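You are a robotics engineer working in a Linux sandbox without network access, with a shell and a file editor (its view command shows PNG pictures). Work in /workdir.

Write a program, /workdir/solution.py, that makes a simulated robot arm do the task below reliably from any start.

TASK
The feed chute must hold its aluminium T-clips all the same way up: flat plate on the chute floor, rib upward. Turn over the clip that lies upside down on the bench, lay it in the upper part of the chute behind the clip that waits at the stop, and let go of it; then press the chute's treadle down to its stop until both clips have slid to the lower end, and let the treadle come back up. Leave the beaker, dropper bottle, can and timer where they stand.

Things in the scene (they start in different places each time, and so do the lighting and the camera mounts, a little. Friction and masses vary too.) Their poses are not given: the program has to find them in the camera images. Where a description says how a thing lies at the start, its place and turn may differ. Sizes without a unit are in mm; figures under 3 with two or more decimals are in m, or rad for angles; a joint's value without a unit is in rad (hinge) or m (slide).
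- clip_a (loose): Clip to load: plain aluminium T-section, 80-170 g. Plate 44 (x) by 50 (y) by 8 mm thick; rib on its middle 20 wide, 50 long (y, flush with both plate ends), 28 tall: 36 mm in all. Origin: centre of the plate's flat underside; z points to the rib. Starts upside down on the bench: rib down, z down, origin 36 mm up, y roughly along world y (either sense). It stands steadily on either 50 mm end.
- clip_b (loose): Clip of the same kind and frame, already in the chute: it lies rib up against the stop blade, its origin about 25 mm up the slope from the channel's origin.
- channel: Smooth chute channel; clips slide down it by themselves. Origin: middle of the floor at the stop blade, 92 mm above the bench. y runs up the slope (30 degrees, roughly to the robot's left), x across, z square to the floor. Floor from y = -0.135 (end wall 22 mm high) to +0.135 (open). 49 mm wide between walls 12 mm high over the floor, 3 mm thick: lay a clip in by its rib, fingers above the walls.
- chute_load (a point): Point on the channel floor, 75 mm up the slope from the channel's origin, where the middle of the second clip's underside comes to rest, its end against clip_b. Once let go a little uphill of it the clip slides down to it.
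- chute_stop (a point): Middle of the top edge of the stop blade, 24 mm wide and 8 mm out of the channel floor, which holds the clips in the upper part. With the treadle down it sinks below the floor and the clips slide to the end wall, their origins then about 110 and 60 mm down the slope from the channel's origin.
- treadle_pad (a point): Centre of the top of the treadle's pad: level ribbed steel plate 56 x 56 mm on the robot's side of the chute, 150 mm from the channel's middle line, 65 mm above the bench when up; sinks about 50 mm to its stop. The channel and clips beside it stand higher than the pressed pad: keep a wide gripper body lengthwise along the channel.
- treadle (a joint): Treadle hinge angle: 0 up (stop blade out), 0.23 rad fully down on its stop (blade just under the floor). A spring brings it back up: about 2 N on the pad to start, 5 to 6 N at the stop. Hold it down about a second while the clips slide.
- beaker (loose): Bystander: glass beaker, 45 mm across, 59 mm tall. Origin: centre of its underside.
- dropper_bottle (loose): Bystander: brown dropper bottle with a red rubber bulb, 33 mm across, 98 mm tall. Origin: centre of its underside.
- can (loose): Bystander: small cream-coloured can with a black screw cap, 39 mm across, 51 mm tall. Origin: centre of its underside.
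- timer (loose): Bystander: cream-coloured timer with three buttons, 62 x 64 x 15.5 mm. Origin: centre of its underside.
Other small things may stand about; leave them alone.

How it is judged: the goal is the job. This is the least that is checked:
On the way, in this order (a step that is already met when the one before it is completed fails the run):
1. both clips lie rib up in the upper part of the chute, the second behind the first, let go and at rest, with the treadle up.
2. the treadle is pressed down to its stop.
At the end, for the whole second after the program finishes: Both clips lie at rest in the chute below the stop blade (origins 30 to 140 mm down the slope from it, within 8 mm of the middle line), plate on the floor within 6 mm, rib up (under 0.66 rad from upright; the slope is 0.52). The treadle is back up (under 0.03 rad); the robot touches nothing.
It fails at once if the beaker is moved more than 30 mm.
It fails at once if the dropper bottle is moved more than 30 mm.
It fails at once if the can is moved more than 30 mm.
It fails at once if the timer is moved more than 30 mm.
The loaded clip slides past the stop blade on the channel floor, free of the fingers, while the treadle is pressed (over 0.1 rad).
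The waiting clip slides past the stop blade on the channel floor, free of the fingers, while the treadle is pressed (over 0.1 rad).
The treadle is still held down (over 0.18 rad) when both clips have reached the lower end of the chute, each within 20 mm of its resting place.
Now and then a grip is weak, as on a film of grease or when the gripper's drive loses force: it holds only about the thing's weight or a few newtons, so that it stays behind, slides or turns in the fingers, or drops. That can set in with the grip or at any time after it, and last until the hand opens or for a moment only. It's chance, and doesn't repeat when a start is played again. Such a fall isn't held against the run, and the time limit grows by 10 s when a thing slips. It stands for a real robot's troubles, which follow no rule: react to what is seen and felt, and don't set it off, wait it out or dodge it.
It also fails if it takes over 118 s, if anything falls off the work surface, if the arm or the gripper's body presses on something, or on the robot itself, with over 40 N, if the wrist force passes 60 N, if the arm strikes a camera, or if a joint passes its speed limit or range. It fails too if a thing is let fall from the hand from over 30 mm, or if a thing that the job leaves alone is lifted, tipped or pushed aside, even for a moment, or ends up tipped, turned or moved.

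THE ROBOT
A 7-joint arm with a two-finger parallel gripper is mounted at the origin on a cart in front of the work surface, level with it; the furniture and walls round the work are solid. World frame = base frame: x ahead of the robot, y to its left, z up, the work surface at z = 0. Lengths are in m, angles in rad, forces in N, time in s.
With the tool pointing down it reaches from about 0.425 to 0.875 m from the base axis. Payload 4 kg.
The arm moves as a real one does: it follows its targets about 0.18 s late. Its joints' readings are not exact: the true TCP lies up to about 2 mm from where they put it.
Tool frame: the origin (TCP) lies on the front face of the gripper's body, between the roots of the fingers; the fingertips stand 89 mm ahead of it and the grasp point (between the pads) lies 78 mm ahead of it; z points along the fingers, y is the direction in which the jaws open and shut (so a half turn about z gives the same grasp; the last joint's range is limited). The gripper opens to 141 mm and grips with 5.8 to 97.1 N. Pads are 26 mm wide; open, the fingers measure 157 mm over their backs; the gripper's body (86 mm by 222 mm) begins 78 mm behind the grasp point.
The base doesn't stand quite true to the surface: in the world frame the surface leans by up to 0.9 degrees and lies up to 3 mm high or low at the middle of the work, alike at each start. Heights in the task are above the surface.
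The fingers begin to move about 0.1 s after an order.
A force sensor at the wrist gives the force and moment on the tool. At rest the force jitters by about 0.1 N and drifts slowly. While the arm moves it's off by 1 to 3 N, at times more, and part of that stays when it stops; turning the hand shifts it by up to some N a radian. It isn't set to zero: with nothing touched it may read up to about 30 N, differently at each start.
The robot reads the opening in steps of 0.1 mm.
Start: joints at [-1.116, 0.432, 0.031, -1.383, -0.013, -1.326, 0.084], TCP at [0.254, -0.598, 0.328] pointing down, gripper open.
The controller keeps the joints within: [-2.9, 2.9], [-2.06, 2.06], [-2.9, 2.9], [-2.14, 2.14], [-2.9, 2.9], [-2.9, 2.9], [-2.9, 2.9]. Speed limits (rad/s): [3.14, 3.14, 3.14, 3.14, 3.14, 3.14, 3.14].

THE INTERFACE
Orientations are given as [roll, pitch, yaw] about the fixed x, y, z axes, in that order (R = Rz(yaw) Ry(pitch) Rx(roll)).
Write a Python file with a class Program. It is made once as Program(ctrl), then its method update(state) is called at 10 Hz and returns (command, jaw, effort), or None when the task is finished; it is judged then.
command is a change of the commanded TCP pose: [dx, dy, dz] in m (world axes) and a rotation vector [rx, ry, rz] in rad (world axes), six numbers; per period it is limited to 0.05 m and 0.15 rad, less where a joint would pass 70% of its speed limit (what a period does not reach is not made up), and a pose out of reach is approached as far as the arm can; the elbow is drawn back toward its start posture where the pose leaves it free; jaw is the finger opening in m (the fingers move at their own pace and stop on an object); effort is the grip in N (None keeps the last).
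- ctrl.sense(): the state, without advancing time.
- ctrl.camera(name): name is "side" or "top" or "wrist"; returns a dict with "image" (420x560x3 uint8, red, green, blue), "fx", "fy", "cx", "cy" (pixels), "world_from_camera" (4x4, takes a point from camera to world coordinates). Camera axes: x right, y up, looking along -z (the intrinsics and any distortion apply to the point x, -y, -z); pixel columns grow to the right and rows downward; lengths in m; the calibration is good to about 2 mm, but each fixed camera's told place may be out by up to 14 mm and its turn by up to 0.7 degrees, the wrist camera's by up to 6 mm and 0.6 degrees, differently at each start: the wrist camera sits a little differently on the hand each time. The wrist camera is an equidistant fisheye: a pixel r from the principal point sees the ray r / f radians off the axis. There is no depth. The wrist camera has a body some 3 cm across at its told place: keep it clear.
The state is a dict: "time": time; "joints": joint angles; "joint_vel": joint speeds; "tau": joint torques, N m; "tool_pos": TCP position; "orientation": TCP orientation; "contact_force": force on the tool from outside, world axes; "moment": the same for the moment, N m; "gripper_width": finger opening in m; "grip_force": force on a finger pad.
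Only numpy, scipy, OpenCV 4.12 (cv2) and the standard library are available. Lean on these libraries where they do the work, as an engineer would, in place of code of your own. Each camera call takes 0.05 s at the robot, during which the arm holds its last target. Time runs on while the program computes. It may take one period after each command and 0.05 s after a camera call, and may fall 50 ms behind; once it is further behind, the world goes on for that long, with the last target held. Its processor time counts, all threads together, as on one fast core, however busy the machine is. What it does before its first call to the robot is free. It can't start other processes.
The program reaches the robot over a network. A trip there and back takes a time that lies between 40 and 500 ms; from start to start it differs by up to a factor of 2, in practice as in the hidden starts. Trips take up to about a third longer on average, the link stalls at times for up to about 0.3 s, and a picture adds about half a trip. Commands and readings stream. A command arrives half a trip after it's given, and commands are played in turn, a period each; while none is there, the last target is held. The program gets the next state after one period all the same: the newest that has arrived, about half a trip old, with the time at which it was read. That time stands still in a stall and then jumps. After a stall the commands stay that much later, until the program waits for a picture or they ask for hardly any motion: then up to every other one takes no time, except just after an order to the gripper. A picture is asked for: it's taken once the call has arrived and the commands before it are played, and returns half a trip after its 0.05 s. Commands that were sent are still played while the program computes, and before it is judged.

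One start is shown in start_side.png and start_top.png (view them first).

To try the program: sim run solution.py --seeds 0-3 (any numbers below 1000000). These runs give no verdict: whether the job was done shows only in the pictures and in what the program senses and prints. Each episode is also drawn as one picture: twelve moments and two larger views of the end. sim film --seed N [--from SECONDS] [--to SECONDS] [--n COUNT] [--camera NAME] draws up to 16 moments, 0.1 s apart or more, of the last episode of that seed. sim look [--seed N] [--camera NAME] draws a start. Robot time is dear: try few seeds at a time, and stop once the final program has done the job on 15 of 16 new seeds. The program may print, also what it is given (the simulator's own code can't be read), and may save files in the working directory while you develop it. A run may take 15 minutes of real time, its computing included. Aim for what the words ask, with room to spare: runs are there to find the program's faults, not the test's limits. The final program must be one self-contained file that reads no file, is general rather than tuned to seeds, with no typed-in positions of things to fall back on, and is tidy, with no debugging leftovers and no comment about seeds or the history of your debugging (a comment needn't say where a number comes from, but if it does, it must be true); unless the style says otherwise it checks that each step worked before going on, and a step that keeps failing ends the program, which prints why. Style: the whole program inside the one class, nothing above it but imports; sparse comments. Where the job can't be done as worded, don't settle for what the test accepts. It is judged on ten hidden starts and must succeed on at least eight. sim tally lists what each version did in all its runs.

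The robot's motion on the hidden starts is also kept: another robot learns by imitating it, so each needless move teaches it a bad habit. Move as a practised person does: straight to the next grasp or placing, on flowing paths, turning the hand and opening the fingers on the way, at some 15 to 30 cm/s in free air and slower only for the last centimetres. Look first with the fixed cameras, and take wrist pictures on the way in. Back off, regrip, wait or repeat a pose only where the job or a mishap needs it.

View /workdir/start_side.png

View /workdir/start_top.png

```bash
cd /workdir; ls -la; sim --help; sim run --help; sim film --help; sim look --help; nproc; python3 -c "import numpy, scipy, cv2; print(numpy.__version__, scipy.__version__, cv2.__version__)"; pip list 2>/dev/null
```

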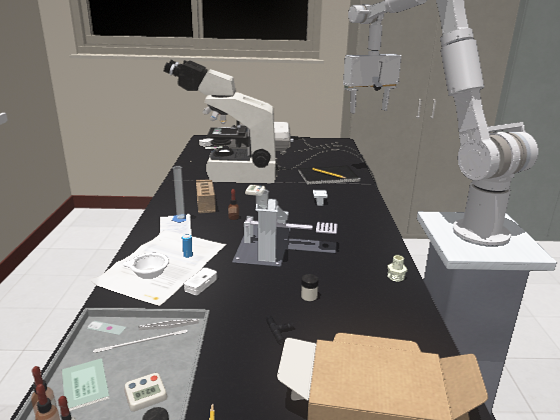

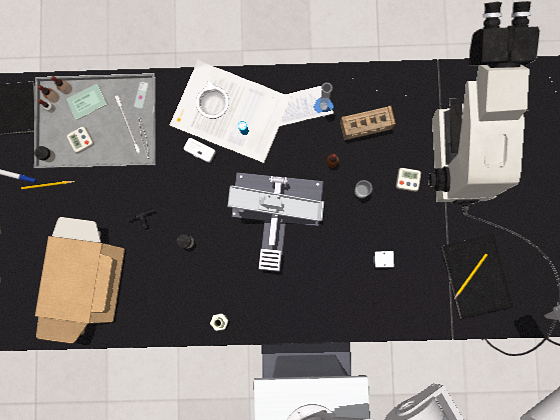

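```text
total 684
drwxr-xr-x  3 agent agent   4096 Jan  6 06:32 .
drwxr-xr-x 23 root  root    4096 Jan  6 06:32 ..
drwxr-xr-x  2 agent agent   4096 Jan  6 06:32 pics
-rw-r--r--  1 agent agent 284323 Jan  1  1970 start_side.png
-rw-r--r--  1 agent agent 398459 Jan  1  1970 start_top.png
usage: sim [-h] {run,look,film,tally} ...

positional arguments:
  {run,look,film,tally}

options:
  -h, --help            show this help message and exit
usage: sim run [-h] [--seeds SEEDS] [--film] program

positional arguments:
  program

options:
  -h, --help     show this help message and exit
  --seeds SEEDS
  --film
usage: sim film [-h] [--seed SEED] [--from START] [--to STOP] [--n N]
                [--camera CAMERA]

options:
  -h, --help       show this help message and exit
  --seed SEED
  --from START
  --to STOP
  --n N
  --camera CAMERA
usage: sim look [-h] [--seed SEED] [--camera CAMERA]

options:
  -h, --help       show this help message and exit
  --seed SEED
  --camera CAMERA
4
2.3.5 1.16.1 4.12.0
```

```bash
cd /workdir; mkdir -p dev; python3 -c "
import cv2
a=cv2.imread('start_top.png');b=cv2.imread('start_side.png')
cv2.imwrite('dev/t.png',cv2.resize(a[140:300,200:430],None,fx=5,fy=5,interpolation=cv2.INTER_CUBIC))
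cv2.imwrite('dev/s.png',cv2.resize(b[160:300,190:380],None,fx=6,fy=6,interpolation=cv2.INTER_CUBIC))
"; sim look --seed 1; sim look --seed 1 --camera wrist; sim tally; ls pics
```

View /workdir/dev/t.png

View /workdir/dev/s.png

```text
picture: /workdir/pics/look_1.png
picture: /workdir/pics/look_2.png
no runs yet
look_1.png
look_2.png
```

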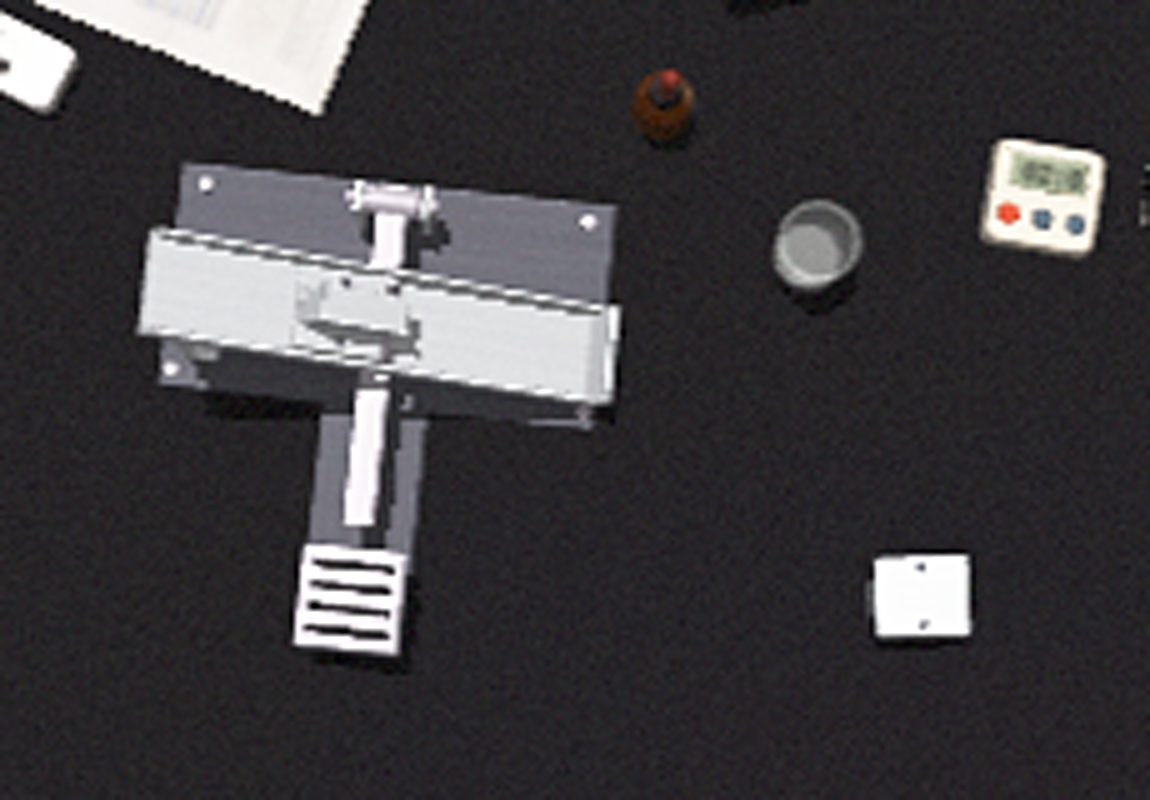

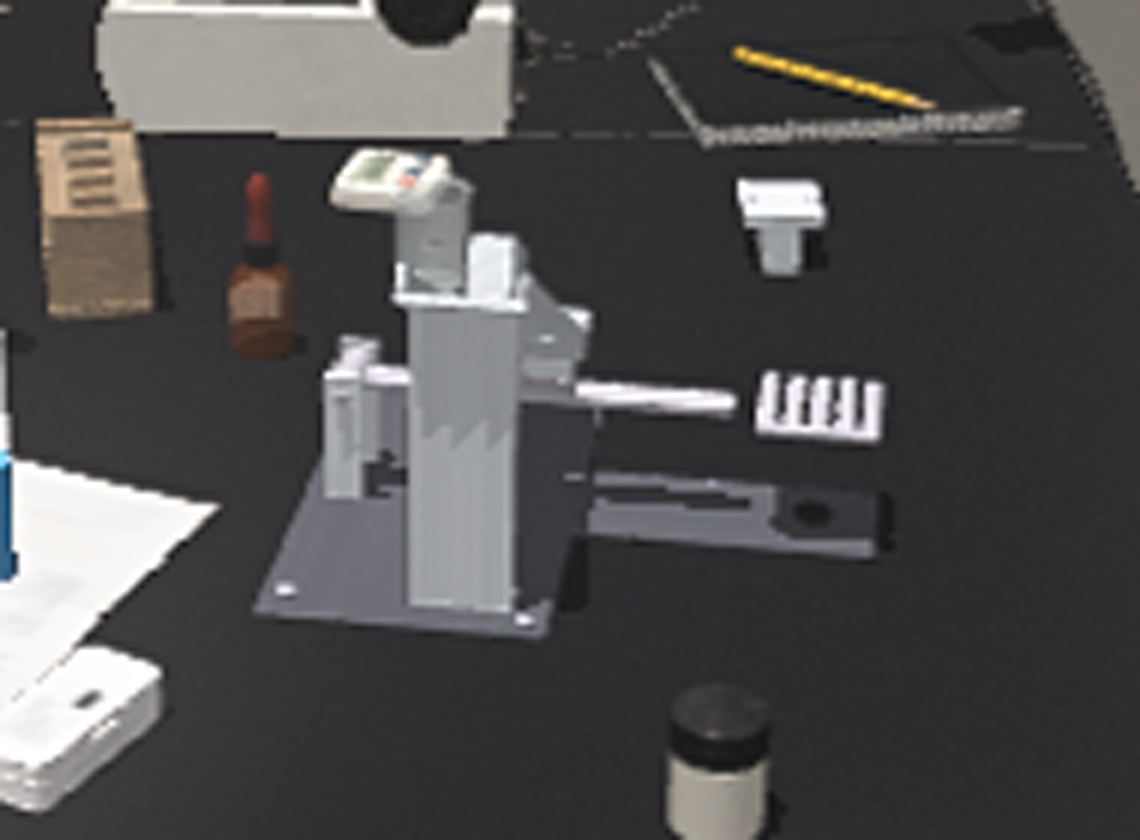

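View /workdir/pics/look_1.png

View /workdir/pics/look_2.png

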